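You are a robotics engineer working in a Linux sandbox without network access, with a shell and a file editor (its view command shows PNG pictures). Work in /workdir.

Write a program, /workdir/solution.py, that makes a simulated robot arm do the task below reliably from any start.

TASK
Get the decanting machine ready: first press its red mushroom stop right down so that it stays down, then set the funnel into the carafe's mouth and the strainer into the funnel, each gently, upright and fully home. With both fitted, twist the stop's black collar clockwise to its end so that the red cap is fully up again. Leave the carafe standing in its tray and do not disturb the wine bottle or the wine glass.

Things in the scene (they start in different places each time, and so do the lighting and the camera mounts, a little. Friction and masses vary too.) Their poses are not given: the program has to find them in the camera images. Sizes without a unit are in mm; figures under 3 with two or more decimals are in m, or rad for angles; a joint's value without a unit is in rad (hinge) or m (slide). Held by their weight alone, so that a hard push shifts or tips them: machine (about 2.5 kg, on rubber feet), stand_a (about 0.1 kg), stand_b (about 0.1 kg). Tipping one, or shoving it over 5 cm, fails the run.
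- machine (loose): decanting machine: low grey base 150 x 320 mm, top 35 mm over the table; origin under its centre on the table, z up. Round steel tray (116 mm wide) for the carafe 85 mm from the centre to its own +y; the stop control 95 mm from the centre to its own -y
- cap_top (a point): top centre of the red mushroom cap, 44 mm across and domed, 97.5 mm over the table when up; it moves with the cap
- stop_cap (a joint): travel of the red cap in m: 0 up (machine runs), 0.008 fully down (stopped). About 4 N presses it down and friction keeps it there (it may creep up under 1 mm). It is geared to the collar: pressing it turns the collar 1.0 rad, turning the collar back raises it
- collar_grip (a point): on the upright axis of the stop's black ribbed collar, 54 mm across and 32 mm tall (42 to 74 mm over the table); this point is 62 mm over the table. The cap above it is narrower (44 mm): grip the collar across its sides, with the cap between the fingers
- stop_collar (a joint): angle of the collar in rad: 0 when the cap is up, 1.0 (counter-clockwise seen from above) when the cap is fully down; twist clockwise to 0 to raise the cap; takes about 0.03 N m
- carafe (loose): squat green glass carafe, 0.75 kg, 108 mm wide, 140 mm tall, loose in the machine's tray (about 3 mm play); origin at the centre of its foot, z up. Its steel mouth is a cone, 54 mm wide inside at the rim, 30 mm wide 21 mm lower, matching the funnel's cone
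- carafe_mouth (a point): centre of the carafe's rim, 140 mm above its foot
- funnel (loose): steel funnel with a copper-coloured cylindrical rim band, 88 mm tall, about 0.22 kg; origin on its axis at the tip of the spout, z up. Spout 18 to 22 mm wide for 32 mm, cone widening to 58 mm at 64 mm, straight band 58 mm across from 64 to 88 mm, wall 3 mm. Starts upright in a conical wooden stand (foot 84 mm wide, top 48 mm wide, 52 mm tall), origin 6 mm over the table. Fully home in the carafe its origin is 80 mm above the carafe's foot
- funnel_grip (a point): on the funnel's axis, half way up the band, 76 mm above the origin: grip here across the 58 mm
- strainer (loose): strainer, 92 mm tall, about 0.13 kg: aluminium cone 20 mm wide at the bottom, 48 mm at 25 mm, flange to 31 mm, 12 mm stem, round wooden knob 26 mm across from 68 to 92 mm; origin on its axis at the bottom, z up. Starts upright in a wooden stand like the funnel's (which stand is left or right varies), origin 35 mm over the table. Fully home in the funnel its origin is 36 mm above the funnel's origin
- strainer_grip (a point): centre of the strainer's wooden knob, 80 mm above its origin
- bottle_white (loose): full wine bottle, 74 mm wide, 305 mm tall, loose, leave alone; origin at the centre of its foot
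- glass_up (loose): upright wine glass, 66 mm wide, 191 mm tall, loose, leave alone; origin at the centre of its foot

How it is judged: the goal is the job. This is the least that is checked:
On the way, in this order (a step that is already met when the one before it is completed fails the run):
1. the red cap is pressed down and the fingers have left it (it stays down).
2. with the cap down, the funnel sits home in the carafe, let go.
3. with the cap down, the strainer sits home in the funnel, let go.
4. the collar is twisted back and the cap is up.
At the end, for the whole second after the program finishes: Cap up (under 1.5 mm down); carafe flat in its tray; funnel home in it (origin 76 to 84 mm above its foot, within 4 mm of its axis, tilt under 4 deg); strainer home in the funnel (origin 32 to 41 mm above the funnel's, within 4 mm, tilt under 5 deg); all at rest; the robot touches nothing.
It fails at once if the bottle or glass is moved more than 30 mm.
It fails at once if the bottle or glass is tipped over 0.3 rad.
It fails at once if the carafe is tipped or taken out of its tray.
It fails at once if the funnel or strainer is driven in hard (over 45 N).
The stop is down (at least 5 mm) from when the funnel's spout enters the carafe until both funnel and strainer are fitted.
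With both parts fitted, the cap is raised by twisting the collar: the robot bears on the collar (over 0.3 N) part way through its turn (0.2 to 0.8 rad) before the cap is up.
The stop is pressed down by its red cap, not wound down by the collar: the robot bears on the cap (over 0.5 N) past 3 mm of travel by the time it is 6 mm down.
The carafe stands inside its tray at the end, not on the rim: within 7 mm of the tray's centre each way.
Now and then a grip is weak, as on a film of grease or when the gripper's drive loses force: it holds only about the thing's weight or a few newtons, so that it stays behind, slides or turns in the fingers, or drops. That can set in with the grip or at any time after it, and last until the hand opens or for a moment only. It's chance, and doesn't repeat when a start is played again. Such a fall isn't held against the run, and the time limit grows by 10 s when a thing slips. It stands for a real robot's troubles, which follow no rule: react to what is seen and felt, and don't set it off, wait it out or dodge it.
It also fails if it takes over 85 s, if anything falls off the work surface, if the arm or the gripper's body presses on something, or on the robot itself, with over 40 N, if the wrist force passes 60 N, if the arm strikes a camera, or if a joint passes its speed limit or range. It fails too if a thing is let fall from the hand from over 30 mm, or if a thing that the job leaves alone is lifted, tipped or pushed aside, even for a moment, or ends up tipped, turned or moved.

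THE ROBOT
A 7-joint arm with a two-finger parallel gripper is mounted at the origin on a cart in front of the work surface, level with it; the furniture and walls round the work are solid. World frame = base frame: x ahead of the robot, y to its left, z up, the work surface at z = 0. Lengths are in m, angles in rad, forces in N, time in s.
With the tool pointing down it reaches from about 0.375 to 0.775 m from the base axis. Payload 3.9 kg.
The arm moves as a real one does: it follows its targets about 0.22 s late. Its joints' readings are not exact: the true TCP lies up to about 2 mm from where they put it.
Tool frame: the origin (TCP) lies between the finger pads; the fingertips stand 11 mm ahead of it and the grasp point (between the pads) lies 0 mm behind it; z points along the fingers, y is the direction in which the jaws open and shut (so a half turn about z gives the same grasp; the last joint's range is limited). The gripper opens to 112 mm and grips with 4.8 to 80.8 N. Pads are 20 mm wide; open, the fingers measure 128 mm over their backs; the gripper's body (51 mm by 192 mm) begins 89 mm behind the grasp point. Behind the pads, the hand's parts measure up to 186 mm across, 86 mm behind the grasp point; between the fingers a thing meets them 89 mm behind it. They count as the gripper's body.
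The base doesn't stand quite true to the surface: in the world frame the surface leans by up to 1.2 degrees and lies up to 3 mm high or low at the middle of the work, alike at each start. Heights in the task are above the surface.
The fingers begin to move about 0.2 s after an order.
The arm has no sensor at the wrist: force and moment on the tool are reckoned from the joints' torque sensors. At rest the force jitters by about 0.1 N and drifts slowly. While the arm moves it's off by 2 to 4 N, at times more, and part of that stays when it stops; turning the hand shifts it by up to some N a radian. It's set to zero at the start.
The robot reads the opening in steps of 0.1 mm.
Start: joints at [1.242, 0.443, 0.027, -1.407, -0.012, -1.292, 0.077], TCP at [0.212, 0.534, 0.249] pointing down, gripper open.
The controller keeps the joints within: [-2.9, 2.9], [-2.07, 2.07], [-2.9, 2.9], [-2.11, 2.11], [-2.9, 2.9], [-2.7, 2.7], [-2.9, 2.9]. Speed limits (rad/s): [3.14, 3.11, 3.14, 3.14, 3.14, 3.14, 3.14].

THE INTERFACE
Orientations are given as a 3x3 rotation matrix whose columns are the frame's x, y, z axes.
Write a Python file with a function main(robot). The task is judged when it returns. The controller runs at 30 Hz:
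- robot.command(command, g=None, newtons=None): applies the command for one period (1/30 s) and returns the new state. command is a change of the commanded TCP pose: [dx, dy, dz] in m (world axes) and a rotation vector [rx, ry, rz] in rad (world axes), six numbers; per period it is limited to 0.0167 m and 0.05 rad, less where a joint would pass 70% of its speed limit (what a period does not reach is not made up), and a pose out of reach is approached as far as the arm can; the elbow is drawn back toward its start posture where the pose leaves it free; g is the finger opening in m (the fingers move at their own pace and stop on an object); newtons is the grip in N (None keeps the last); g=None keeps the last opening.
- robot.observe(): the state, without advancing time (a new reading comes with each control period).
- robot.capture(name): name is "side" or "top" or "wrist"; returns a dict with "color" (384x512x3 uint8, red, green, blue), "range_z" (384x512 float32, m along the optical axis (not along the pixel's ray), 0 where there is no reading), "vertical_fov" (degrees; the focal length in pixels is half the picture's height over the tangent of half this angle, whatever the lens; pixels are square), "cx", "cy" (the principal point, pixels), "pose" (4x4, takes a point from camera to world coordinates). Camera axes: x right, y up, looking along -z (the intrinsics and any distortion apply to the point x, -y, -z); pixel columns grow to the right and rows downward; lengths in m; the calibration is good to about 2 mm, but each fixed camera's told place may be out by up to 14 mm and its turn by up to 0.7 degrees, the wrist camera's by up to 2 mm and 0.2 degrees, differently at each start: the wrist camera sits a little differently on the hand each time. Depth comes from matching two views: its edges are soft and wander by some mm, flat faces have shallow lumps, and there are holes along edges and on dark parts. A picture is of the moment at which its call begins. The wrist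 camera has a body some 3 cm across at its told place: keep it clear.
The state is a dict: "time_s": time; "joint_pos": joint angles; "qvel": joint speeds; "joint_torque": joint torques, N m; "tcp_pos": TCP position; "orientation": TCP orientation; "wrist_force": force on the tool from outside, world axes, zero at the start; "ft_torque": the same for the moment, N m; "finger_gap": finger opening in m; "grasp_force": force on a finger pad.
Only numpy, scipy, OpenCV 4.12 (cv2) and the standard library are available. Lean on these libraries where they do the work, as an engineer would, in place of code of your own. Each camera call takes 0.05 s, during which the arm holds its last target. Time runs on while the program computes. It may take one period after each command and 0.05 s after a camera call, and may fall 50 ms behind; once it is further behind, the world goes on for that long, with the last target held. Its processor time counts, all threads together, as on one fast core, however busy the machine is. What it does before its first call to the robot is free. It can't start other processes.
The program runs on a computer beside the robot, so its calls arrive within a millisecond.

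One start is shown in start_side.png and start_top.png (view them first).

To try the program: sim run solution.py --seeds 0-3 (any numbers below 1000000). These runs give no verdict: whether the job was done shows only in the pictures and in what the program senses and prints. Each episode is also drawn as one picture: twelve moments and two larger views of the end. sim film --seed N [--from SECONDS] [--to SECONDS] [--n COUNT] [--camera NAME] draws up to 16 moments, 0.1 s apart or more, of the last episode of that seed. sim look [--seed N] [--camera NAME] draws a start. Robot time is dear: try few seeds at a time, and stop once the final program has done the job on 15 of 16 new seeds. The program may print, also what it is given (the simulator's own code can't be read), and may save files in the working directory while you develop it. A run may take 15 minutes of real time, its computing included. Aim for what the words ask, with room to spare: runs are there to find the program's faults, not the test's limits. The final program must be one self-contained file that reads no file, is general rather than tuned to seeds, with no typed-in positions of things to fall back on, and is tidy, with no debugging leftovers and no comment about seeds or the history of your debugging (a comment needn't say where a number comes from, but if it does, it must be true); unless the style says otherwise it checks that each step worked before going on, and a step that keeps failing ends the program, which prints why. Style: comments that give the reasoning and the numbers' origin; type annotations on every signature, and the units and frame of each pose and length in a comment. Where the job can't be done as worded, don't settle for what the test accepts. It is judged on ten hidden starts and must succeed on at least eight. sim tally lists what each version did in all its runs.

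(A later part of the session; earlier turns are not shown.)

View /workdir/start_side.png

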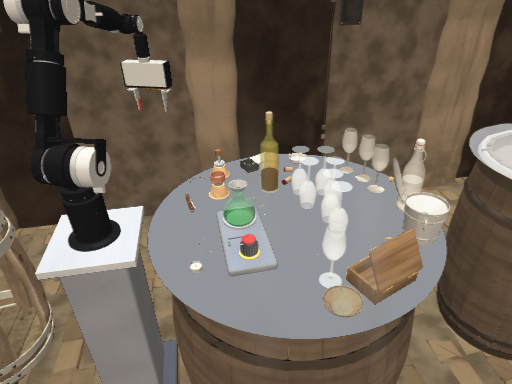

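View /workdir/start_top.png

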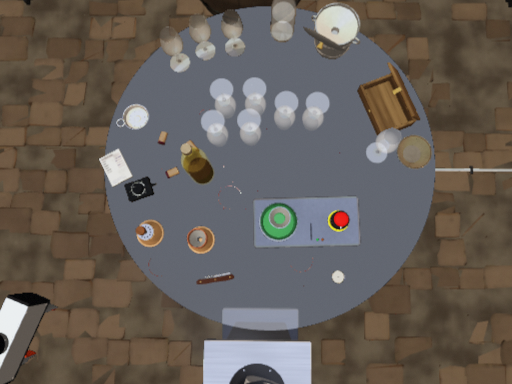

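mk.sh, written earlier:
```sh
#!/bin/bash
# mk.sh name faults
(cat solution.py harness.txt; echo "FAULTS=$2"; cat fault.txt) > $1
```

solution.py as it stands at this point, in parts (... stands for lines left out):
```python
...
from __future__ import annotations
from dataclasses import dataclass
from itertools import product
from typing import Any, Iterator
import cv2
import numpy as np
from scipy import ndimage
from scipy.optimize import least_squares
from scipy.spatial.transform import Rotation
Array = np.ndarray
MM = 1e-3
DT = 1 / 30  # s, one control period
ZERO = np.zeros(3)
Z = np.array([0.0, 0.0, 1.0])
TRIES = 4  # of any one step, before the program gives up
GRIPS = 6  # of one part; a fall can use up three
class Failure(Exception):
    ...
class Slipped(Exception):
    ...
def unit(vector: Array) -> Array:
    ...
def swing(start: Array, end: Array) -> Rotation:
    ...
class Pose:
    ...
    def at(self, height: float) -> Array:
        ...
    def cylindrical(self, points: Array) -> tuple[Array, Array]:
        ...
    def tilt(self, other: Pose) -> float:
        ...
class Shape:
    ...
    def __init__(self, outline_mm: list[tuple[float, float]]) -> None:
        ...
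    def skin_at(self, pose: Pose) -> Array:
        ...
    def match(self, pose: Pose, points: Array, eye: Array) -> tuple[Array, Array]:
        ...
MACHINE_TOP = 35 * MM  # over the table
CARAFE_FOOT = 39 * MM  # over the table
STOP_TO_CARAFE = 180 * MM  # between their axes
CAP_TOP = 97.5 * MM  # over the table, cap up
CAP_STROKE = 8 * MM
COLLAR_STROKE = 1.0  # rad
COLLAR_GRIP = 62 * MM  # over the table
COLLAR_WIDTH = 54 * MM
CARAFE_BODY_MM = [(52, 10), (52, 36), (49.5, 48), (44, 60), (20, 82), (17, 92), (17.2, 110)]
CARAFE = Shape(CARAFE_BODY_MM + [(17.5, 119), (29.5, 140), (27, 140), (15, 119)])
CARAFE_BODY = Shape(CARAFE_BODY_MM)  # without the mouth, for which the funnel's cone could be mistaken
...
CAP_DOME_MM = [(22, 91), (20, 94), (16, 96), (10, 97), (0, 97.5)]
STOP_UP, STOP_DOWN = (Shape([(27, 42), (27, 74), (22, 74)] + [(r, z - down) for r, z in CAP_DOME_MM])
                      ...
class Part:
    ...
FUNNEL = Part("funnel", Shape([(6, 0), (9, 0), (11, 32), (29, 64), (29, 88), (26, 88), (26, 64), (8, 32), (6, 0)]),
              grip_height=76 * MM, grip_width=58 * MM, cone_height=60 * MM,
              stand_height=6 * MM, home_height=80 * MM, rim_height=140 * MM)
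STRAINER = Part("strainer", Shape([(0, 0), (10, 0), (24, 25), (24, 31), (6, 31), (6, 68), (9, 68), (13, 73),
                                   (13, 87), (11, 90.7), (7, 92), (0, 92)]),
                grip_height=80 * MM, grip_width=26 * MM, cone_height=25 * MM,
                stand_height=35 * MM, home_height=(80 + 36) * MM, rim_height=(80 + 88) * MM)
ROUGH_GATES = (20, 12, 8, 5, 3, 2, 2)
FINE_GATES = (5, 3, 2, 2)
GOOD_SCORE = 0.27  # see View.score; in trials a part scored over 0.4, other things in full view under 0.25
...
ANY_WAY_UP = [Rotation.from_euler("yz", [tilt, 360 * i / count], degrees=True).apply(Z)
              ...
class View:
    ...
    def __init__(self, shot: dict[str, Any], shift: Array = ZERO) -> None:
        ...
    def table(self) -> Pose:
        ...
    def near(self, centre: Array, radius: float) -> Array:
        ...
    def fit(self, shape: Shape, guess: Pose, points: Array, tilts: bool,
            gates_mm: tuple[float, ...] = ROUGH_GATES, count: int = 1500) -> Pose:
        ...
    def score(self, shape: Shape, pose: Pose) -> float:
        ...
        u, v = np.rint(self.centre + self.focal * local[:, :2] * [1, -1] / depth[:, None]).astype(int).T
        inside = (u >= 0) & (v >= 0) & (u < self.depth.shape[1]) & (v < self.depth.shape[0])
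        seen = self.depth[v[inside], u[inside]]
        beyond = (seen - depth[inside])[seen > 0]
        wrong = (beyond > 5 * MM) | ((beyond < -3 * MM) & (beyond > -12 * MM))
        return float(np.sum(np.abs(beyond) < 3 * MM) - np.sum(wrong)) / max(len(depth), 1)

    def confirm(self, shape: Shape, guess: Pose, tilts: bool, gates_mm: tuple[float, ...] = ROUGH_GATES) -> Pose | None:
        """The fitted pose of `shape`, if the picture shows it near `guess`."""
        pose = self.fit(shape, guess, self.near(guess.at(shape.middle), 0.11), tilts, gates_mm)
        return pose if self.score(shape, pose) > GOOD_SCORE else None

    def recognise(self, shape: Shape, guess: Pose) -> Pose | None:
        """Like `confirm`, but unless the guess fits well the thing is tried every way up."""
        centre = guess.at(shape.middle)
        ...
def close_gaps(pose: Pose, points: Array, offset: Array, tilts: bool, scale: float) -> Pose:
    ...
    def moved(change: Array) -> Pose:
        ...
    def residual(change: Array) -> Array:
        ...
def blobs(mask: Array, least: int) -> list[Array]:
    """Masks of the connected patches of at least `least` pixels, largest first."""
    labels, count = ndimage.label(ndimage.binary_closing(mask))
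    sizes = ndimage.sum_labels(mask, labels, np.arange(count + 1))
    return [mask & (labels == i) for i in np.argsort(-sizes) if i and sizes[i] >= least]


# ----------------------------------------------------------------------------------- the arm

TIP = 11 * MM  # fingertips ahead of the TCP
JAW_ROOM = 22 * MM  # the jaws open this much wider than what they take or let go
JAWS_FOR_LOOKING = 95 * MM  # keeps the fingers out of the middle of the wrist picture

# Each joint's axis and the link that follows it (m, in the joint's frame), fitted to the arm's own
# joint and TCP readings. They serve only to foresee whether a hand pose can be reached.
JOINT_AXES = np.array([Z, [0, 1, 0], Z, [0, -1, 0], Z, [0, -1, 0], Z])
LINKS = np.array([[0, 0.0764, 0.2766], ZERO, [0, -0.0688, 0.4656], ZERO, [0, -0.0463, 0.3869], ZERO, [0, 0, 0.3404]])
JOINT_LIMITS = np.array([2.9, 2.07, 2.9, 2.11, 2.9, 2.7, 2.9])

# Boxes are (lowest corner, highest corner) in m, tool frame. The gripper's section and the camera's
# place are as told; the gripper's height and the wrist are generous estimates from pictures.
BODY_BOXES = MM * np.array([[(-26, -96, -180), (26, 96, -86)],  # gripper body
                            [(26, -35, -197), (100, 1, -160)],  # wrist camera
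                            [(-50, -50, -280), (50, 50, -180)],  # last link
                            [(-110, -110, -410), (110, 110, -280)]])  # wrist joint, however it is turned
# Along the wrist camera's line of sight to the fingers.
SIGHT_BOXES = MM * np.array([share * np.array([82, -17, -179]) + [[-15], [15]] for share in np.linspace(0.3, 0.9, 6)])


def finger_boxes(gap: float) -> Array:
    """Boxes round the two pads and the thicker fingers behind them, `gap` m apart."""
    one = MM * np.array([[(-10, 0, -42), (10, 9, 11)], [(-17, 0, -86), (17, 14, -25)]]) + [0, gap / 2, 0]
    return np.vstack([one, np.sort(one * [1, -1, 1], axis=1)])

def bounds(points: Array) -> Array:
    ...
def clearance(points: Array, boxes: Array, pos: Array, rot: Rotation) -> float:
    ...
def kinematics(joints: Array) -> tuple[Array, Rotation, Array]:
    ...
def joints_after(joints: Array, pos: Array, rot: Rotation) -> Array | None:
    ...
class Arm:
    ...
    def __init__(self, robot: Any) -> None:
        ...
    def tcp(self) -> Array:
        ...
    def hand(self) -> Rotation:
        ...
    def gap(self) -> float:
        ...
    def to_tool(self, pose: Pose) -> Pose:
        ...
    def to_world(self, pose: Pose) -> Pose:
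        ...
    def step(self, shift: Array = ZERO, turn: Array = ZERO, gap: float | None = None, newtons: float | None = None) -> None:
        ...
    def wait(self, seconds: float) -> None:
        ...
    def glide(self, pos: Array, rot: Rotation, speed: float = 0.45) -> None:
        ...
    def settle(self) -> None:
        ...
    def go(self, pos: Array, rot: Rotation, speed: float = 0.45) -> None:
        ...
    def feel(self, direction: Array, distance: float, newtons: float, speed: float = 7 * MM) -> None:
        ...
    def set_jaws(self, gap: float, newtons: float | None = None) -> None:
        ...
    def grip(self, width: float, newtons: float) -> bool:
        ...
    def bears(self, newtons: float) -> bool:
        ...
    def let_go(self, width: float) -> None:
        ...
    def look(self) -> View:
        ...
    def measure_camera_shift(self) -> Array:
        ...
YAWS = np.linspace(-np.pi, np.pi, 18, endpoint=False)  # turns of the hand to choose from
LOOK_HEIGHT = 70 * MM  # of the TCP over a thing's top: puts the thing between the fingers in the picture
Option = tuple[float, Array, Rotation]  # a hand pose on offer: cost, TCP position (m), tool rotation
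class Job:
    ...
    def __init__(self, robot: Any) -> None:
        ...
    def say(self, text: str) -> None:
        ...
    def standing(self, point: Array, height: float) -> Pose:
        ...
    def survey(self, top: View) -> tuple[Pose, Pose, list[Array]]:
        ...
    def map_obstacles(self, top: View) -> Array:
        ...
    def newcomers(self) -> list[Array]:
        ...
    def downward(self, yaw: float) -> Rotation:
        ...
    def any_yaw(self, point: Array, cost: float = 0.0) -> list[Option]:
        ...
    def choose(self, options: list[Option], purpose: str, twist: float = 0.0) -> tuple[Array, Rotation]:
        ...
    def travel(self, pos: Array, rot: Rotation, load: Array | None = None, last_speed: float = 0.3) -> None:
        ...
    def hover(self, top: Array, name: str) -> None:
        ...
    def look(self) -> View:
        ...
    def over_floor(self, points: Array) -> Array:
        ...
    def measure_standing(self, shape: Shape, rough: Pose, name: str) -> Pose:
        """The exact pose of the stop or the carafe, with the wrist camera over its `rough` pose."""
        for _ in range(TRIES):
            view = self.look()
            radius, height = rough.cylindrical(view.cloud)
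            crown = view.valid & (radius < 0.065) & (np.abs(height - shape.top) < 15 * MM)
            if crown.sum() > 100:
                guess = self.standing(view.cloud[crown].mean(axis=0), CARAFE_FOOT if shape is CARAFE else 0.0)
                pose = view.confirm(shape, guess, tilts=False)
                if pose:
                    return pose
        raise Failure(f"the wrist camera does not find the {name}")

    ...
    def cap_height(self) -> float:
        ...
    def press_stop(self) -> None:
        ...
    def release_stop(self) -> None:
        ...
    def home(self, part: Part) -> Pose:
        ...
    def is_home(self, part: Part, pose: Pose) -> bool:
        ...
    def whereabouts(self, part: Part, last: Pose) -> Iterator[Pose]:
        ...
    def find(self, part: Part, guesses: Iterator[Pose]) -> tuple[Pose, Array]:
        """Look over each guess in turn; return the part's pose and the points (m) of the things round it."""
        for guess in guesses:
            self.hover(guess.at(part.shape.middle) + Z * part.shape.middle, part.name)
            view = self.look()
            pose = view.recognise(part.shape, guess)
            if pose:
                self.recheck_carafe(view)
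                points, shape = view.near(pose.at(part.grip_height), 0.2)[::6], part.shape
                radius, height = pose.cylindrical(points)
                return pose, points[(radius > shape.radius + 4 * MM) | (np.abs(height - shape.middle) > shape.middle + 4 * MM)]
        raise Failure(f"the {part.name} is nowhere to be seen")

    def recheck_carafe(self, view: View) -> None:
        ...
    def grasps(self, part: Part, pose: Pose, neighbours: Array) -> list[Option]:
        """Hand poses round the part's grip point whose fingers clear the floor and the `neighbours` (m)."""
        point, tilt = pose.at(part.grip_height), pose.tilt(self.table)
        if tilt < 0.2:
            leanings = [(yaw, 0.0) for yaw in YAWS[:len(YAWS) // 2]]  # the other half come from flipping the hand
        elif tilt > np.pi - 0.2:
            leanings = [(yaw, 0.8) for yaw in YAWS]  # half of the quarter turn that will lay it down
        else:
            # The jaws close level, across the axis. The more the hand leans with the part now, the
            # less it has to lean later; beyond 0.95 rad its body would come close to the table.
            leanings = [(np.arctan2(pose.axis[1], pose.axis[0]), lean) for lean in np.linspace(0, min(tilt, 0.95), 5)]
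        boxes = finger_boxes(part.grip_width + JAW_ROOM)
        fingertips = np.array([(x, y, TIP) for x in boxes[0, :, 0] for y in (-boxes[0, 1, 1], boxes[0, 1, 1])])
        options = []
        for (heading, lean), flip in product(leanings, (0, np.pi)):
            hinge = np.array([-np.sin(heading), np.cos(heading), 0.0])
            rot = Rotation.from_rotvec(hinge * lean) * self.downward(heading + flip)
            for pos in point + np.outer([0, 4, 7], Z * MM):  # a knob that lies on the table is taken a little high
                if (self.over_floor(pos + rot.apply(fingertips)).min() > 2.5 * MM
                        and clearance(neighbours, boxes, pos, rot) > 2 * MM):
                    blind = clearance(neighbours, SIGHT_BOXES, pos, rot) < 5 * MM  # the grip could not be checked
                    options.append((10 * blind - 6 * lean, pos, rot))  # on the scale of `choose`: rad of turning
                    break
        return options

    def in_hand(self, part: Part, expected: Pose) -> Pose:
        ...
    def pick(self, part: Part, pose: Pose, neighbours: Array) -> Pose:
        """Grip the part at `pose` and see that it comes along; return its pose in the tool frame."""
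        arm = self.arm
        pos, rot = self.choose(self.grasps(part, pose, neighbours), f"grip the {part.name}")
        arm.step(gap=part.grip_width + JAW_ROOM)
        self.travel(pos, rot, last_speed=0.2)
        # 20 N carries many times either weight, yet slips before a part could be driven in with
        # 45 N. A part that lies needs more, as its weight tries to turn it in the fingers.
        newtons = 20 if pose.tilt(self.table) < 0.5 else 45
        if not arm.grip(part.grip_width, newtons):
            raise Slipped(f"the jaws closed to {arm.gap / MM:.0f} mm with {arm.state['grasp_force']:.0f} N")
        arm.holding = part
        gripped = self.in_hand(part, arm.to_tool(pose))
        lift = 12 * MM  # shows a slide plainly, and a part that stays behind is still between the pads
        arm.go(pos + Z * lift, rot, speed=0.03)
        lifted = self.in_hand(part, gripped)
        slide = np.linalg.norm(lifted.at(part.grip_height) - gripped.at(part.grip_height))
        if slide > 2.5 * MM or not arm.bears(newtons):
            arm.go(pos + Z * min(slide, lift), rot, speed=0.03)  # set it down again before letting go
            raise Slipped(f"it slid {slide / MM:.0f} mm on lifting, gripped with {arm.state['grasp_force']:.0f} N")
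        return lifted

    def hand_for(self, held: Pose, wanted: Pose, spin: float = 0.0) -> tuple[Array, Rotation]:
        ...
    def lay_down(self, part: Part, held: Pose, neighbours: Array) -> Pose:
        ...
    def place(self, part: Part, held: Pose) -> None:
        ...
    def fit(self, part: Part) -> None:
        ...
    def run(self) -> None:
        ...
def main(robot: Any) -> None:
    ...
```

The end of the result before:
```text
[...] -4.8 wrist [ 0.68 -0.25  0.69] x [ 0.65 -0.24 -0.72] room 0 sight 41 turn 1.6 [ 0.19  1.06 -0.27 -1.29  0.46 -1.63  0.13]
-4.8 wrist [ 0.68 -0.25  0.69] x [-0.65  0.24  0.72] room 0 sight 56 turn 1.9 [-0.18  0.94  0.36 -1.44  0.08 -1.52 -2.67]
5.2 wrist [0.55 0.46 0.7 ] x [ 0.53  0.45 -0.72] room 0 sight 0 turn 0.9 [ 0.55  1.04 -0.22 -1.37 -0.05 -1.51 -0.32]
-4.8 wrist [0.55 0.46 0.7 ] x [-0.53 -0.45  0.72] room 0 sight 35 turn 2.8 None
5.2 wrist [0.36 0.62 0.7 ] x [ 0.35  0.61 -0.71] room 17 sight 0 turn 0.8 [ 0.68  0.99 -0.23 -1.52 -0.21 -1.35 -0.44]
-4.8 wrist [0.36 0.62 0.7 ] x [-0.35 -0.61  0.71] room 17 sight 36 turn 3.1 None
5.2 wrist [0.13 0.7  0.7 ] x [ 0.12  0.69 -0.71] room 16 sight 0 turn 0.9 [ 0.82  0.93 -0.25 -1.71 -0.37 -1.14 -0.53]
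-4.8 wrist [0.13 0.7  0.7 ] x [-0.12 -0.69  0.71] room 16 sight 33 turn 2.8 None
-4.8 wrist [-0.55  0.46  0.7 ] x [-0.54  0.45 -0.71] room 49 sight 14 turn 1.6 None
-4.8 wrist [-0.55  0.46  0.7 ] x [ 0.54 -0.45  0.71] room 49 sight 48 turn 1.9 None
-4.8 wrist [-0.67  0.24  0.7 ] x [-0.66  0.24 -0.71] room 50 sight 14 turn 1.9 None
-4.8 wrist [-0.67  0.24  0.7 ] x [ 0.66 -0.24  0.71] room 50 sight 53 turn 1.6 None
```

```bash
cd /workdir; python3 - <<'E'
s=open('/workdir/solution.py').read()
def rep(a,b):
    global s
    assert s.count(a)==1,a
    s=s.replace(a,b)
rep('''# Along the wrist camera's line of sight to the fingers.
SIGHT_BOXES = MM * np.array([share * np.array([82, -17, -179]) + [[-15], [15]] for share in np.linspace(0.3, 0.9, 6)])
''','')
rep('''                    blind = clearance(neighbours, SIGHT_BOXES, pos, rot) < 5 * MM  # the grip could not be checked
                    options.append((10 * blind - 6 * lean, pos, rot))  # on the scale of `choose`: rad of turning
''','''                    options.append((-6 * lean, pos, rot))  # leaning outweighs turning and spare room in `choose`
''')
rep('''    def confirm(self, shape: Shape, guess: Pose, tilts: bool, gates_mm: tuple[float, ...] = ROUGH_GATES) -> Pose | None:
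        """The fitted pose of `shape`, if the picture shows it near `guess`."""''','''    def confirm(self, shape: Shape, guess: Pose, tilts: bool,
                gates_mm: tuple[float, ...] = ROUGH_GATES, least_score: float = GOOD_SCORE) -> Pose | None:
        """The fitted pose of `shape`, if the picture shows it near `guess`."""''')
rep("return pose if self.score(shape, pose) > GOOD_SCORE else None","return pose if self.score(shape, pose) >= least_score else None")
rep('''            view = self.look()
            pose = view.recognise(part.shape, self.arm.to_world(expected))
''','''            view, guess = self.look(), self.arm.to_world(expected)
            # A leaning hand may see it from behind a neighbour. As the jaws tell that it is there,
            # it is then enough that the picture does not speak against it.
            pose = view.recognise(part.shape, guess) or view.confirm(part.shape, guess, True, least_score=0.0)
''')
open('/workdir/solution.py','w').write(s)
E
python3 - <<'E'
s=open('/workdir/fault.txt').read(); open('/workdir/fault.txt','w').write(s[:s.index('_cf=View')])
E
./mk.sh f2.py '[(57.5,"z>.06",.012,3)]'; sed -i 's/arm.go(pos + Z \* lift, rot, speed=0.03)/arm.go(pos + Z * lift, rot, speed=0.018)/' f2.py; sim run f2.py --seeds 14; sim film --seed 14 --from 29 --to 55 --n 16
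```

```text
seed 14: ran (79.53 s, 1.51 s of it while the program computed)
  peaks (forces smoothed over 0.04 s; joint_speed as a share of its limit): {'wrist_N': 14.39, 'joint_speed': 0.47}
  printed:
      9.8 s  cap pressed: it is 7.9 mm down
       guess [0.4733 0.1558 0.0499] 11.5
       found funnel [0.4782 0.1566 0.0054] [-0.0029 -0.0027  1.    ] 13.9
       in hand [-0.0001 -0.0001  0.0001] [-0.0031  0.0074 -1.    ] 17.0
       in hand [-0.0001 -0.0002  0.0002] [-0.0013  0.0051 -1.    ] 18.1
       FAULT at 18.7 [0.4781 0.1567 0.1504]
     19.2 s  bad grip on the funnel: it fell out of the fingers
       guess [0.478  0.1565 0.0494] 20.5
       guess [0.4246 0.0706 0.0256] 25.4
       found funnel [0.4268 0.0758 0.0873] [ 0.0105  0.003  -0.9999] 28.2
       in hand [0.005  0.0003 0.0044] [0.7181 0.0185 0.6957] 31.5
       in hand [ 0.0043 -0.      0.0044] [0.7148 0.0019 0.6993] 32.9
     32.9 s  the funnel is upside down; laying it on its side
       guess [0.4151 0.0985 0.029 ] 40.0
       found funnel [0.3902 0.143  0.0098] [ 0.4917 -0.8241  0.2814] 42.8
       in hand [-0.0017 -0.      0.0012] [ 0.9585  0.0033 -0.2852] 45.4
       in hand [-0.0018  0.0001  0.0012] [ 0.9567  0.0092 -0.291 ] 46.5
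       in hand [-0.0017 -0.      0.0012] [ 0.9591  0.0041 -0.2831] 49.5
       guess [ 0.5344 -0.0738  0.1614] 52.8
       found funnel [ 0.5339 -0.0739  0.1176] [ 0.0096 -0.008   0.9999] 55.9
     55.9 s  funnel seated 0.4 mm off the axis, +0.1 mm in height, tilted 0.4 deg
       guess [0.4552 0.335  0.0816] 55.9
       found strainer [0.4594 0.3454 0.0353] [ 0.0115 -0.0126  0.9999] 58.4
       in hand [-0.     -0.0001  0.0006] [ 0.0097 -0.0084 -0.9999] 60.0
       in hand [ 0.0003 -0.0004  0.0008] [ 0.0086 -0.0074 -0.9999] 61.1
       in hand [-0.0001 -0.0001  0.0017] [ 0.0825 -0.0008 -0.9966] 64.3
       guess [ 0.5348 -0.0747  0.1996] 68.2
       found strainer [ 0.5345 -0.0753  0.1543] [0.0083 0.0083 0.9999] 69.0
     69.0 s  strainer seated 0.2 mm off the axis, +0.9 mm in height, tilted 0.8 deg
     78.1 s  collar twisted: the cap is -0.0 mm down
     78.1 s  the machine is ready
    key 370862
seed 14 drawn, picture: /workdir/pics/film_30_14.png
1 run
picture: /workdir/pics/part_4_14.png
```

View /workdir/pics/part_4_14.png

```bash
cd /workdir; sed -n '/^class Job/,$p' solution.py
```

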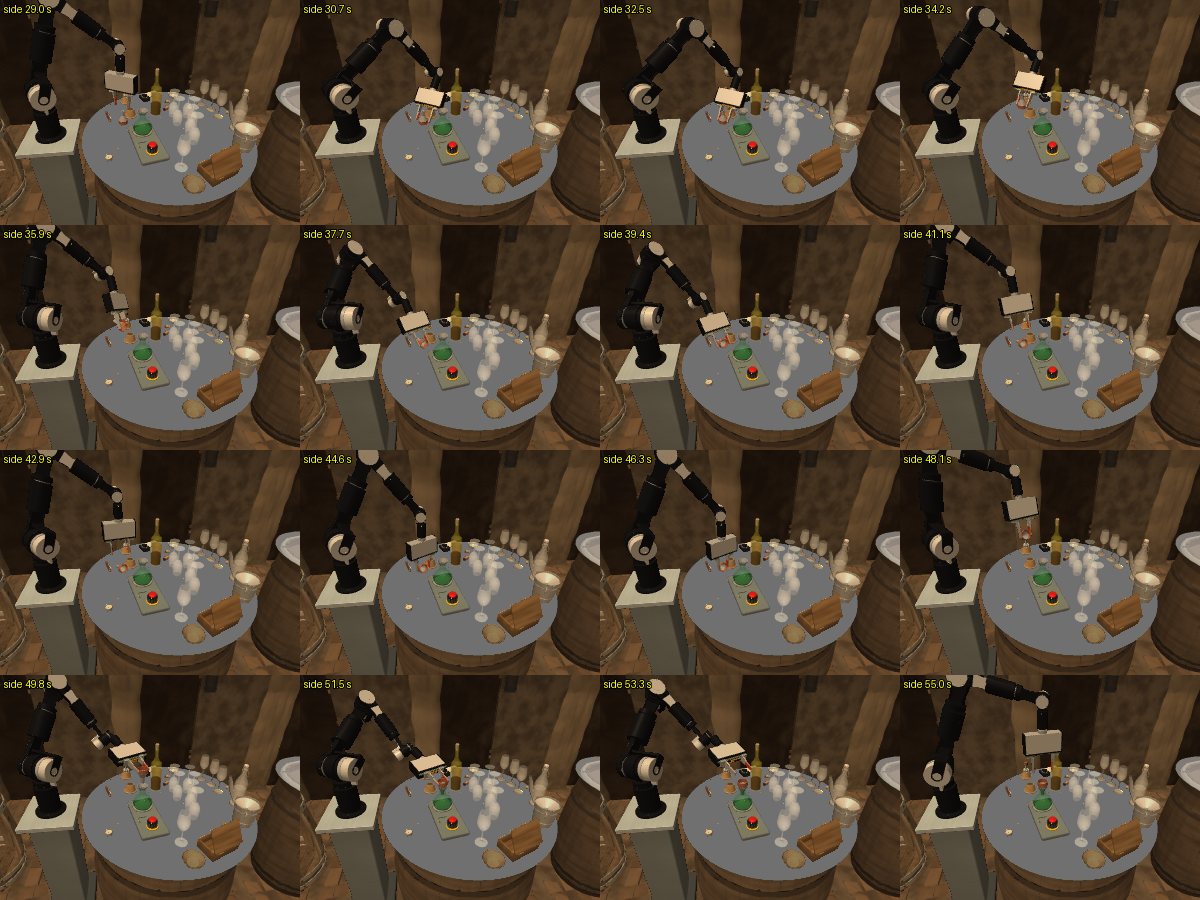

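```text
class Job:
    """The task's steps and what is known of the scene."""

    def __init__(self, robot: Any) -> None:
        self.robot, self.arm = robot, Arm(robot)
        self.start_pose = self.arm.pos, self.arm.rot  # here the arm is out of the top camera's way
        self.first_top = View(robot.capture("top"))
        self.top_shift = ZERO  # m: the top camera's error, known once the wrist camera has seen the stop
        self.table = self.first_top.table()
        self.obstacles = self.map_obstacles(self.first_top)  # points, m
        self.stop, self.carafe, self.stands = self.survey(self.first_top)
        self.cap_up = 0.0  # m: the cap's height over the machine before it is pressed

    def say(self, text: str) -> None:
        print(f"{self.arm.state['time_s']:5.1f} s  {text}")

    # ---- the scene from above

    def standing(self, point: Array, height: float) -> Pose:
        """An upright pose over or under `point`, with its origin `height` m over the table."""
        up = self.table.axis
        return Pose(point + up * (height - self.table.cylindrical(point)[1]), up)

    def survey(self, top: View) -> tuple[Pose, Pose, list[Array]]:
        """Rough poses of the stop and the carafe, and the top (m) of each thing that may be a filled stand."""
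        height = self.table.cylindrical(top.cloud)[1]
        reach = np.linalg.norm(top.cloud[..., :2], axis=-1)
        work = top.valid & (reach > 0.3) & (reach < 0.8)  # the arm's reach, and a little more
        red, green, blue = np.moveaxis(top.color.astype(float), -1, 0)

        # A pixel is about 3 mm wide here, so the cap covers some 180.
        caps = blobs(work & (red > 2.5 * green) & (red > 2.5 * blue) & (np.abs(height - CAP_TOP) < 0.035), 30)
        if not caps:
            raise Failure("the top camera shows no red cap")
        stop = self.standing(np.median(top.cloud[caps[0]], axis=0), 0.0)

        beside_stop = np.abs(stop.cylindrical(top.cloud)[0] - STOP_TO_CARAFE) < 0.06
        bodies = blobs(work & beside_stop & (height > MACHINE_TOP + 0.025) & (height < 0.2), 200)
        if not bodies:
            raise Failure("the top camera shows no carafe")
        body = max(bodies, key=lambda blob: np.mean(green[blob] - (red[blob] + blue[blob]) / 2))
        carafe = self.standing(top.cloud[body].mean(axis=0), CARAFE_FOOT)

        stands = []
        for blob in blobs(work & (height > 0.03), 40):
            points, peak = top.cloud[blob], np.percentile(height[blob], 98)
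            radius = np.percentile(np.linalg.norm(points[:, :2] - points[:, :2].mean(axis=0), axis=1), 95)
            wooden = np.mean(red[blob] > 1.25 * blue[blob]) > 0.15
            if wooden and 0.05 < peak < 0.145 and 0.018 < radius < 0.055:
                stands.append(self.standing(points.mean(axis=0), peak).origin)
        return stop, carafe, stands

    def map_obstacles(self, top: View) -> Array:
        """Points (m) that fill everything standing on the table, from its top down, 15 mm apart."""
        height = self.table.cylindrical(top.cloud)[1]
        own_hand = np.linalg.norm(top.cloud[..., :2] - self.arm.tcp[:2], axis=-1) < 0.13
        peaks = top.cloud[top.valid & ~own_hand & (height > 0.025) & (height < 0.34)]  # the bottle is 305 mm tall
        peaks[peaks[:, 2] > 0.24, 2] += 0.03  # soft depth reads the bottle's thin neck low
        cell = 15 * MM
        peaks = peaks[np.argsort(-peaks[:, 2])]
        peaks = peaks[np.unique(np.round(peaks[:, :2] / cell), axis=0, return_index=True)[1]]
        columns = np.vstack([peaks - Z * drop for drop in np.arange(0, 0.37, cell)])
        return columns[columns[:, 2] > 0.02]

    def newcomers(self) -> list[Array]:
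        """Move aside and return the middle (m) of whatever now lies where the first top picture had nothing."""
        self.travel(*self.start_pose)
        top = View(self.robot.capture("top"), self.top_shift)
        self.obstacles = self.map_obstacles(top)
        both = top.valid & self.first_top.valid
        risen = ndimage.median_filter(np.where(both, self.first_top.depth - top.depth, 0), 3) > 10 * MM
        low = np.abs(self.table.cylindrical(top.cloud)[1] - 0.07) < 0.07
        apart = self.carafe.cylindrical(top.cloud)[0] > 0.035
        return [top.cloud[blob].mean(axis=0) - Z * 8 * MM for blob in blobs(both & risen & low & apart, 30)[:2]]

    # ---- choosing and reaching hand poses

    def downward(self, yaw: float) -> Rotation:
        """The tool pointing squarely at the table, its x axis `yaw` rad from the world's."""
        return swing(Z, self.table.axis) * Rotation.from_euler("xz", [np.pi, yaw])

    def any_yaw(self, point: Array, cost: float = 0.0) -> list[Option]:
        """Hand poses pointing down with the TCP at `point` (m)."""
        return [(cost, point, self.downward(yaw)) for yaw in YAWS]

    def choose(self, options: list[Option], purpose: str, twist: float = 0.0) -> tuple[Array, Rotation]:
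        """The best hand pose that is clear and in reach, also through a further `twist` rad about the vertical."""
        ranked = []
        for cost, pos, rot in options:
            offset = self.obstacles - pos
            nearby = self.obstacles[(np.linalg.norm(offset[:, :2], axis=1) < 0.45) & (offset[:, 2] > -0.1)]
            turned = [Rotation.from_rotvec(Z * angle) * rot for angle in np.unique([0, twist / 2, twist])]
            room = min(clearance(nearby, BODY_BOXES, pos, each) for each in turned)
            if room > 15 * MM:
                # Room counts up to 45 mm; 10 mm of it is worth a radian of turning.
                ranked.append((cost + (rot * self.arm.rot.inv()).magnitude() - min(room, 45 * MM) / (10 * MM), pos, rot))
        for _, pos, rot in sorted(ranked, key=lambda option: option[0]):
            joints = joints_after(self.arm.state["joint_pos"], pos, rot)
            if joints is not None and joints_after(joints, pos, Rotation.from_rotvec(Z * twist) * rot) is not None:
                return pos, rot
        raise Failure(f"no hand pose to {purpose} is both clear and in reach")

    def travel(self, pos: Array, rot: Rotation, load: Array | None = None, last_speed: float = 0.3) -> None:
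        """Go up, across and down to (pos, rot), crossing at the lowest height that clears everything by 15 mm.

        `load` is the held part's skin (m, tool frame); `last_speed` (m/s) is for the way down.
        """
        arm = self.arm
        turn = (rot * arm.rot.inv()).as_rotvec()
        across = np.linalg.norm((pos - arm.pos)[:2])
        if across > 12 * MM or np.linalg.norm(turn) > 0.1:
            boxes = np.vstack([BODY_BOXES, finger_boxes(JAWS_FOR_LOOKING if load is None else arm.gap)])
            if load is not None:
                boxes = np.vstack([boxes, bounds(load)])
            shares = np.linspace(0, 1, int(across / 0.025 + np.linalg.norm(turn) / 0.3) + 2)
            for level in np.arange(max(arm.pos[2], pos[2]), 0.5, 0.02):
                start, end = np.r_[arm.pos[:2], level], np.r_[pos[:2], level]
                high = self.obstacles[self.obstacles[:, 2] > level - 0.12]
                if all(clearance(high, boxes, start + share * (end - start), Rotation.from_rotvec(share * turn) * arm.rot)
                       > 15 * MM for share in shares):
                    break
            else:
                raise Failure(f"there is no clear way to {pos.round(3)}")
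            arm.glide(start, arm.rot)
            arm.glide(end, rot)
        arm.go(pos, rot, last_speed)

    def hover(self, top: Array, name: str) -> None:
        """Bring the wrist camera over a thing whose top is at `top` (m)."""
        self.arm.step(gap=JAWS_FOR_LOOKING)
        point = top + Z * LOOK_HEIGHT
        reach = np.linalg.norm(point[:2])
        point[:2] *= np.clip(reach, 0.40, 0.74) / reach  # well inside the arm's reach; the picture is wide enough
        self.travel(*self.choose(self.any_yaw(point) + self.any_yaw(point + Z * 0.1, cost=6.0), f"look at the {name}"))

    def look(self) -> View:
        """A wrist picture of only what stands out from the table and from the machine's top."""
        view = self.arm.look()
        self.table = view.table()
        view.valid &= self.over_floor(view.cloud) > 4 * MM
        return view

    def over_floor(self, points: Array) -> Array:
        """Height (m) of `points` over what is under them: the table or the machine's top."""
        # The base is 150 x 320 mm, centred 95 mm from the stop towards the carafe; 5 mm are added all round.
        along = unit(self.carafe.origin[:2] - self.stop.origin[:2])
        flat = points[..., :2] - self.stop.origin[:2] - along * 95 * MM
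        on_machine = (np.abs(flat @ along) < 165 * MM) & (np.abs(flat @ [-along[1], along[0]]) < 80 * MM)
        return (points - self.table.origin) @ self.table.axis - on_machine * MACHINE_TOP

    def measure_standing(self, shape: Shape, rough: Pose, name: str) -> Pose:
        """The exact pose of the stop or the carafe, with the wrist camera over its `rough` pose."""
        for _ in range(TRIES):
            view = self.look()
            radius, height = rough.cylindrical(view.cloud)
            crown = view.valid & (radius < 0.065) & (np.abs(height - shape.top) < 15 * MM)
            if crown.sum() > 100:
                guess = self.standing(view.cloud[crown].mean(axis=0), CARAFE_FOOT if shape is CARAFE else 0.0)
                pose = view.confirm(shape, guess, tilts=False)
                if pose:
                    return pose
        raise Failure(f"the wrist camera does not find the {name}")

    # ---- the stop

    def cap_height(self) -> float:
        """Height (m) of the cap's middle over the machine's top, from two wrist pictures."""
        heights = []
        for _ in range(2):
            view = self.arm.look()
            radius, height = self.stop.cylindrical(view.cloud[view.valid])
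            cap = height[(radius < 12 * MM) & (height > 0.08)]
            base = height[(np.abs(radius - 52 * MM) < 8 * MM) & (np.abs(height - MACHINE_TOP) < 6 * MM)]
            if min(len(cap), len(base)) < 50:
                raise Failure("the wrist camera does not see the cap")
            heights.append(np.median(cap) - np.median(base))
        return float(np.mean(heights))

    def press_stop(self) -> None:
        """Press the cap right down with the shut fingertips, and see that it stays there."""
        arm = self.arm
        self.hover(self.stop.at(CAP_TOP + 0.02), "stop")
        rough, self.stop = self.stop, self.measure_standing(STOP_UP, self.stop, "stop")
        self.cap_up = self.cap_height()
        # The stop, seen by both cameras, gives the error of all that the top camera has found.
        self.top_shift = self.stop.origin - rough.origin
        self.obstacles = self.obstacles + self.top_shift
        self.stands = [top + self.top_shift for top in self.stands]
        self.carafe = self.standing(self.carafe.origin + self.top_shift, CARAFE_FOOT)

        pos, rot = self.choose(self.any_yaw(self.stop.at(CAP_TOP + TIP + 4 * MM)), "press the stop")
        for _ in range(TRIES):
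            arm.step(gap=0.0, newtons=20)
            self.travel(pos, rot, last_speed=0.12)
            arm.set_jaws(0.0)
            arm.feel(-self.stop.axis, CAP_STROKE + 9 * MM, newtons=9)  # the cap gives at 4 N, so 9 N is its end stop
            arm.go(self.stop.at(CAP_TOP + 0.02 + LOOK_HEIGHT), rot)
            down = self.cap_up - self.cap_height()
            self.say(f"cap pressed: it is {down / MM:.1f} mm down")
            if down > CAP_STROKE - 1.5 * MM:  # it may creep up by under 1 mm
                return
        raise Failure("the cap does not stay down")

    def release_stop(self) -> None:
        """Twist the collar clockwise to its end, and see that the cap is fully up."""
        arm = self.arm
        overturn = 0.15  # rad past the end, to be sure of reaching it
        self.hover(self.stop.at(CAP_TOP), "stop")
        self.stop = self.measure_standing(STOP_DOWN, self.stop, "stop")
        down = self.cap_up - self.cap_height()
        for _ in range(TRIES):
            twist = -(COLLAR_STROKE * down / CAP_STROKE + overturn)
            pos, rot = self.choose(self.any_yaw(self.stop.at(COLLAR_GRIP)), "twist the collar", twist)
            self.travel(pos, rot, last_speed=0.2)
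            # A light grip acts as a clutch: at 8 N the pads slip at about 0.3 N m (measured), ten
            # times what the collar takes but too little to turn the machine.
            if arm.grip(COLLAR_WIDTH, 8):
                periods = int(abs(twist) / 0.6 / DT) + 1  # at 0.6 rad/s
                for _ in range(periods):
                    arm.step(turn=self.stop.axis * twist / periods)
                arm.wait(0.3)
            arm.let_go(COLLAR_WIDTH + 8 * MM)
            arm.go(self.stop.at(CAP_TOP + 0.02 + LOOK_HEIGHT), arm.rot, 0.3)
            down = self.cap_up - self.cap_height()
            self.say(f"collar twisted: the cap is {down / MM:.1f} mm down")
            if down < 0.8 * MM:
                return
        raise Failure("the cap does not come up")

    # ---- funnel and strainer

    def home(self, part: Part) -> Pose:
        """The part's pose when fully home."""
        return Pose(self.carafe.at(part.home_height), self.carafe.axis)

    def is_home(self, part: Part, pose: Pose) -> bool:
        """Whether the part at `pose` is home, by limits tighter than the task's 4 mm and 4 degrees."""
        home = self.home(part)
        # The offset is taken at the cone, where the fit's tilt noise of about a degree does not enter it.
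        off, height = home.cylindrical(pose.at(part.cone_height))
        high, tilt = height - part.cone_height, np.degrees(pose.tilt(home))
        if off < 0.03:
            self.say(f"{part.name} seated {off / MM:.1f} mm off the axis, {high / MM:+.1f} mm in height, tilted {tilt:.1f} deg")
        return bool(off < 2.5 * MM and abs(high) < 2.5 * MM and tilt < 3)

    def whereabouts(self, part: Part, last: Pose) -> Iterator[Pose]:
        """Guesses at a part that has left the hand, having been picked up at `last`; the likeliest first."""
        known = [self.home(part), last]
        under_hand = [np.linalg.norm((pose.at(part.grip_height) - self.arm.tcp)[:2]) < 0.04 for pose in known]
        yield from (pose for pose, under in zip(known, under_hand) if under)
        yield from (Pose(middle - Z * part.shape.middle, Z) for middle in self.newcomers())
        yield from (pose for pose, under in zip(known, under_hand) if not under)

    def find(self, part: Part, guesses: Iterator[Pose]) -> tuple[Pose, Array]:
        """Look over each guess in turn; return the part's pose and the points (m) of the things round it."""
        for guess in guesses:
            self.hover(guess.at(part.shape.middle) + Z * part.shape.middle, part.name)
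            view = self.look()
            pose = view.recognise(part.shape, guess)
            if pose:
                self.recheck_carafe(view)
                points, shape = view.near(pose.at(part.grip_height), 0.2)[::6], part.shape
                radius, height = pose.cylindrical(points)
                return pose, points[(radius > shape.radius + 4 * MM) | (np.abs(height - shape.middle) > shape.middle + 4 * MM)]
        raise Failure(f"the {part.name} is nowhere to be seen")

    def recheck_carafe(self, view: View) -> None:
        """Measure the carafe anew if the hand is over it: it has play, and errors within one picture cancel."""
        if self.carafe.cylindrical(self.arm.tcp)[0] < 0.08:
            self.carafe = view.confirm(CARAFE_BODY, self.carafe, False, FINE_GATES) or self.carafe

    def grasps(self, part: Part, pose: Pose, neighbours: Array) -> list[Option]:
        """Hand poses round the part's grip point whose fingers clear the floor and the `neighbours` (m)."""
        point, tilt = pose.at(part.grip_height), pose.tilt(self.table)
        if tilt < 0.2:
            leanings = [(yaw, 0.0) for yaw in YAWS[:len(YAWS) // 2]]  # the other half come from flipping the hand
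        elif tilt > np.pi - 0.2:
            leanings = [(yaw, 0.8) for yaw in YAWS]  # half of the quarter turn that will lay it down
        else:
            # The jaws close level, across the axis. The more the hand leans with the part now, the
            # less it has to lean later; beyond 0.95 rad its body would come close to the table.
            leanings = [(np.arctan2(pose.axis[1], pose.axis[0]), lean) for lean in np.linspace(0, min(tilt, 0.95), 5)]
        boxes = finger_boxes(part.grip_width + JAW_ROOM)
        fingertips = np.array([(x, y, TIP) for x in boxes[0, :, 0] for y in (-boxes[0, 1, 1], boxes[0, 1, 1])])
        options = []
        for (heading, lean), flip in product(leanings, (0, np.pi)):
            hinge = np.array([-np.sin(heading), np.cos(heading), 0.0])
            rot = Rotation.from_rotvec(hinge * lean) * self.downward(heading + flip)
            for pos in point + np.outer([0, 4, 7], Z * MM):  # a knob that lies on the table is taken a little high
                if (self.over_floor(pos + rot.apply(fingertips)).min() > 2.5 * MM
                        and clearance(neighbours, boxes, pos, rot) > 2 * MM):
                    options.append((-6 * lean, pos, rot))  # leaning outweighs turning and spare room in `choose`
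                    break
        return options

    def in_hand(self, part: Part, expected: Pose) -> Pose:
        """How the part sits in the fingers; `expected` and the result are in the tool frame."""
        for _ in range(2):
            view, guess = self.look(), self.arm.to_world(expected)
            # A leaning hand may see it from behind a neighbour. As the jaws tell that it is there,
            # it is then enough that the picture does not speak against it.
            pose = view.recognise(part.shape, guess) or view.confirm(part.shape, guess, True, least_score=0.0)
            if pose:
                self.recheck_carafe(view)
                return self.arm.to_tool(pose)
            self.arm.wait(0.2)  # if it has just fallen, the jaws close meanwhile and tell so
        raise Failure(f"the {part.name} is between the fingers but cannot be made out")

    def pick(self, part: Part, pose: Pose, neighbours: Array) -> Pose:
        """Grip the part at `pose` and see that it comes along; return its pose in the tool frame."""
        arm = self.arm
        pos, rot = self.choose(self.grasps(part, pose, neighbours), f"grip the {part.name}")
        arm.step(gap=part.grip_width + JAW_ROOM)
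        self.travel(pos, rot, last_speed=0.2)
        # 20 N carries many times either weight, yet slips before a part could be driven in with
        # 45 N. A part that lies needs more, as its weight tries to turn it in the fingers.
        newtons = 20 if pose.tilt(self.table) < 0.5 else 45
        if not arm.grip(part.grip_width, newtons):
            raise Slipped(f"the jaws closed to {arm.gap / MM:.0f} mm with {arm.state['grasp_force']:.0f} N")
        arm.holding = part
        gripped = self.in_hand(part, arm.to_tool(pose))
        lift = 12 * MM  # shows a slide plainly, and a part that stays behind is still between the pads
        arm.go(pos + Z * lift, rot, speed=0.03)
        lifted = self.in_hand(part, gripped)
        slide = np.linalg.norm(lifted.at(part.grip_height) - gripped.at(part.grip_height))
        if slide > 2.5 * MM or not arm.bears(newtons):
            arm.go(pos + Z * min(slide, lift), rot, speed=0.03)  # set it down again before letting go
            raise Slipped(f"it slid {slide / MM:.0f} mm on lifting, gripped with {arm.state['grasp_force']:.0f} N")
        return lifted

    def hand_for(self, held: Pose, wanted: Pose, spin: float = 0.0) -> tuple[Array, Rotation]:
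        """The hand pose that puts a part (`held`, tool frame) at `wanted`, `spin` rad about its axis from the nearest."""
        rot = Rotation.from_rotvec(wanted.axis * spin) * swing(self.arm.rot.apply(held.axis), wanted.axis) * self.arm.rot
        return wanted.origin - rot.apply(held.origin), rot

    def lay_down(self, part: Part, held: Pose, neighbours: Array) -> Pose:
        """Lay a part (`held`, tool frame) that was upside down on its side nearby; return its world pose.

        No one grip can turn it right over, since the hand would end up under the table.
        """
        arm = self.arm
        load = part.shape.skin_at(held)
        boxes = np.vstack([finger_boxes(part.grip_width + JAW_ROOM), bounds(load)])
        # Its top end swings to the side that the wrist is on, as the hand leans over to the other.
        _, level = self.hand_for(held, Pose(arm.pos, unit(arm.rot.apply(-Z) * [1, 1, 0])))
        above, options = 5 * MM, []  # m over the floor, where feeling takes over
        for spin, aside in product(YAWS, (0.0, 0.04, 0.08)):
            rot = Rotation.from_rotvec(Z * spin) * level
            pos = arm.pos + rot.apply(held.axis) * aside
            pos = pos + Z * (above - self.over_floor(pos + rot.apply(load)).min())
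            if clearance(neighbours, boxes, pos, rot) > 3 * MM:
                options.append((aside / 0.04, pos, rot))
        self.travel(*self.choose(options, f"lay the {part.name} down"), load=load, last_speed=0.15)
        arm.feel(-Z, above + 2 * MM, newtons=4)
        return arm.to_world(held)

    def place(self, part: Part, held: Pose) -> None:
        """Carry the part (`held`, tool frame) over the carafe and lower it until it is felt to sit."""
        arm = self.arm
        for _ in range(TRIES):
            # 25 mm over the rim is more than a part can slide and still be held.
            above = Pose(self.carafe.at(part.rim_height + 25 * MM), self.carafe.axis)
            options = [(0.0, *self.hand_for(held, above, spin)) for spin in YAWS]
            self.travel(*self.choose(options, f"seat the {part.name}"), load=part.shape.skin_at(held))
            planned, held = held, self.in_hand(part, held)
            if held.tilt(planned) < 0.1:  # small shifts are made up on the way down
                break
            self.say(f"the {part.name} has turned in the fingers; aiming again")
        else:
            raise Failure(f"the {part.name} keeps turning in the fingers")
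        short = 6 * MM  # of home, where feeling takes over: room for 2 mm of error sideways on the 29 degree cones
        arm.go(*self.hand_for(held, Pose(self.home(part).at(short), self.carafe.axis)), speed=0.15)
        arm.feel(-self.carafe.axis, short + 3 * MM, newtons=3.5, speed=4.5 * MM)

    def fit(self, part: Part) -> None:
        """Bring the part home, picking it up again from wherever a bad grip leaves it."""
        arm = self.arm
        # Tops read 5 to 25 mm low from above, but the two parts' differ by 33 mm: try the closer match first.
        peak = part.stand_height + part.shape.top - 12 * MM
        stands = sorted(self.stands, key=lambda top: abs(self.table.cylindrical(top)[1] - peak))
        pose, neighbours = self.find(part, (self.standing(top, part.stand_height) for top in stands))
        for _ in range(GRIPS):
            try:
                held = self.pick(part, pose, neighbours)
                if pose.tilt(self.table) > 2.3:  # rad; a part on its side is tilted 1.8 at most
                    self.say(f"the {part.name} is upside down; laying it on its side")
                    pose = self.lay_down(part, held, neighbours)
                else:
                    self.place(part, held)
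            except Slipped as slip:
                self.say(f"bad grip on the {part.name}: {slip}")
            arm.let_go(part.grip_width)
            arm.glide(arm.pos + Z * 0.06, arm.rot, 0.3)  # straight up until the fingers are clear of it
            pose, neighbours = self.find(part, self.whereabouts(part, pose))
            if self.is_home(part, pose):
                self.obstacles = np.vstack([self.obstacles, part.shape.skin_at(pose)[::5]])
                return
        raise Failure(f"the {part.name} is not home after {GRIPS} grips")

    def run(self) -> None:
        self.press_stop()
        self.hover(self.carafe.at(CARAFE.top - 0.02), "carafe")
        self.carafe = self.measure_standing(CARAFE, self.carafe, "carafe")
        self.fit(FUNNEL)
        self.fit(STRAINER)
        self.release_stop()
        self.say("the machine is ready")


def main(robot: Any) -> None:
    try:
        Job(robot).run()
    except Failure as failure:
        print(f"Giving up: {failure}")
```

```bash
cd /workdir; cat > a12.py <<'E'
import pickle,glob
from solution import *
np.set_printoptions(precision=3,suppress=True,linewidth=200)
for f in sorted(glob.glob('d/r_*.pkl')):
    pics,log=pickle.load(open(f,'rb'))
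    top=View([c for n,c,o in pics if n=='top'][0]);tb=top.table();h=tb.cylindrical(top.cloud)[1]
    reach=np.linalg.norm(top.cloud[...,:2],axis=-1);work=top.valid&(reach>.3)&(reach<.8);r,g,b=np.moveaxis(top.color.astype(float),-1,0)
    caps=blobs(work&(r>2.5*g)&(r>2.5*b)&(np.abs(h-CAP_TOP)<.035),5);o=f'{f[4:10]} cap {[int(c.sum()) for c in caps]} r/g {np.median(r[caps[0]]/np.maximum(g[caps[0]],1)):.1f}'
    for bl in blobs(work&(h>.045),40):
        p=top.cloud[bl];pk=np.percentile(h[bl],98);rad=np.percentile(np.linalg.norm(p[:,:2]-p[:,:2].mean(0),axis=1),95)
        if pk<.15 and p[:,1].mean()>0: o+=f' | {bl.sum()} pk {pk*1e3:.0f} rad {rad*1e3:.0f} wood {np.mean(r[bl]>1.25*b[bl]):.2f}'
    print(o)
q0=pics[0][2]['joint_pos']
for x in (.42,.46,.5,.6):
    print([sum(joints_after(q0,np.array([x,y,.18]),Rotation.from_euler('xz',[np.pi,a])) is not None for a in YAWS) for y in (-.35,-.3,-.25,-.15)])
print(min(l[0]['joint_pos'][3] for l in log[:120]))
E
python3 a12.py; awk 'length>120{print FILENAME": "FNR": "length}' solution.py
```

```text
362698 cap [173] r/g 5.6 | 256 pk 71 rad 30 wood 0.48 | 239 pk 124 rad 27 wood 0.37
368843 cap [188] r/g 7.9 | 290 pk 72 rad 33 wood 0.64 | 269 pk 122 rad 27 wood 0.44
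369051 cap [187] r/g 7.4 | 287 pk 123 rad 28 wood 0.46 | 241 pk 68 rad 29 wood 0.53
370862 cap [187] r/g 7.4 | 267 pk 72 rad 31 wood 0.63 | 233 pk 124 rad 24 wood 0.42
371006 cap [172] r/g 5.4 | 311 pk 75 rad 32 wood 0.73 | 196 pk 120 rad 26 wood 0.33
371072 cap [169] r/g 6.1 | 328 pk 77 rad 32 wood 0.56 | 207 pk 125 rad 26 wood 0.29
372906 cap [163] r/g 5.8 | 253 pk 73 rad 31 wood 0.50 | 244 pk 124 rad 27 wood 0.37
373272 cap [164] r/g 5.3 | 283 pk 72 rad 32 wood 0.52 | 249 pk 127 rad 25 wood 0.42
375365 cap [175] r/g 4.5 | 277 pk 74 rad 32 wood 0.61 | 254 pk 120 rad 28 wood 0.39
380443 cap [173] r/g 3.8 | 278 pk 128 rad 28 wood 0.40 | 241 pk 70 rad 31 wood 0.45
384889 cap [181] r/g 7.9 | 254 pk 74 rad 30 wood 0.98 | 228 pk 125 rad 28 wood 0.40
385573 cap [168] r/g 5.6 | 285 pk 71 rad 35 wood 0.58 | 248 pk 122 rad 25 wood 0.41
388346 cap [168] r/g 5.2 | 267 pk 123 rad 25 wood 0.40 | 246 pk 73 rad 32 wood 0.51
390229 cap [168] r/g 5.1 | 293 pk 70 rad 31 wood 0.66 | 284 pk 128 rad 28 wood 0.45
391522 cap [190] r/g 7.0 | 271 pk 72 rad 32 wood 0.73 | 230 pk 123 rad 25 wood 0.38
395032 cap [192] r/g 6.1 | 263 pk 69 rad 30 wood 0.49 | 262 pk 126 rad 25 wood 0.42
396930 cap [180] r/g 4.5 | 290 pk 76 rad 30 wood 0.44 | 255 pk 124 rad 26 wood 0.39
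399194 cap [166] r/g 6.8 | 246 pk 125 rad 28 wood 0.42 | 232 pk 74 rad 31 wood 0.50
401664 cap [190] r/g 8.0 | 276 pk 76 rad 29 wood 0.53 | 223 pk 120 rad 26 wood 0.48
[11, 11, 12, 12]
[11, 12, 12, 13]
[12, 12, 12, 13]
[12, 12, 13, 13]
-1.824402758452087
solution.py: 208: 125
solution.py: 227: 123
solution.py: 383: 124
solution.py: 489: 125
solution.py: 599: 121
solution.py: 622: 122
solution.py: 746: 128
solution.py: 767: 127
solution.py: 835: 122
solution.py: 836: 121
```

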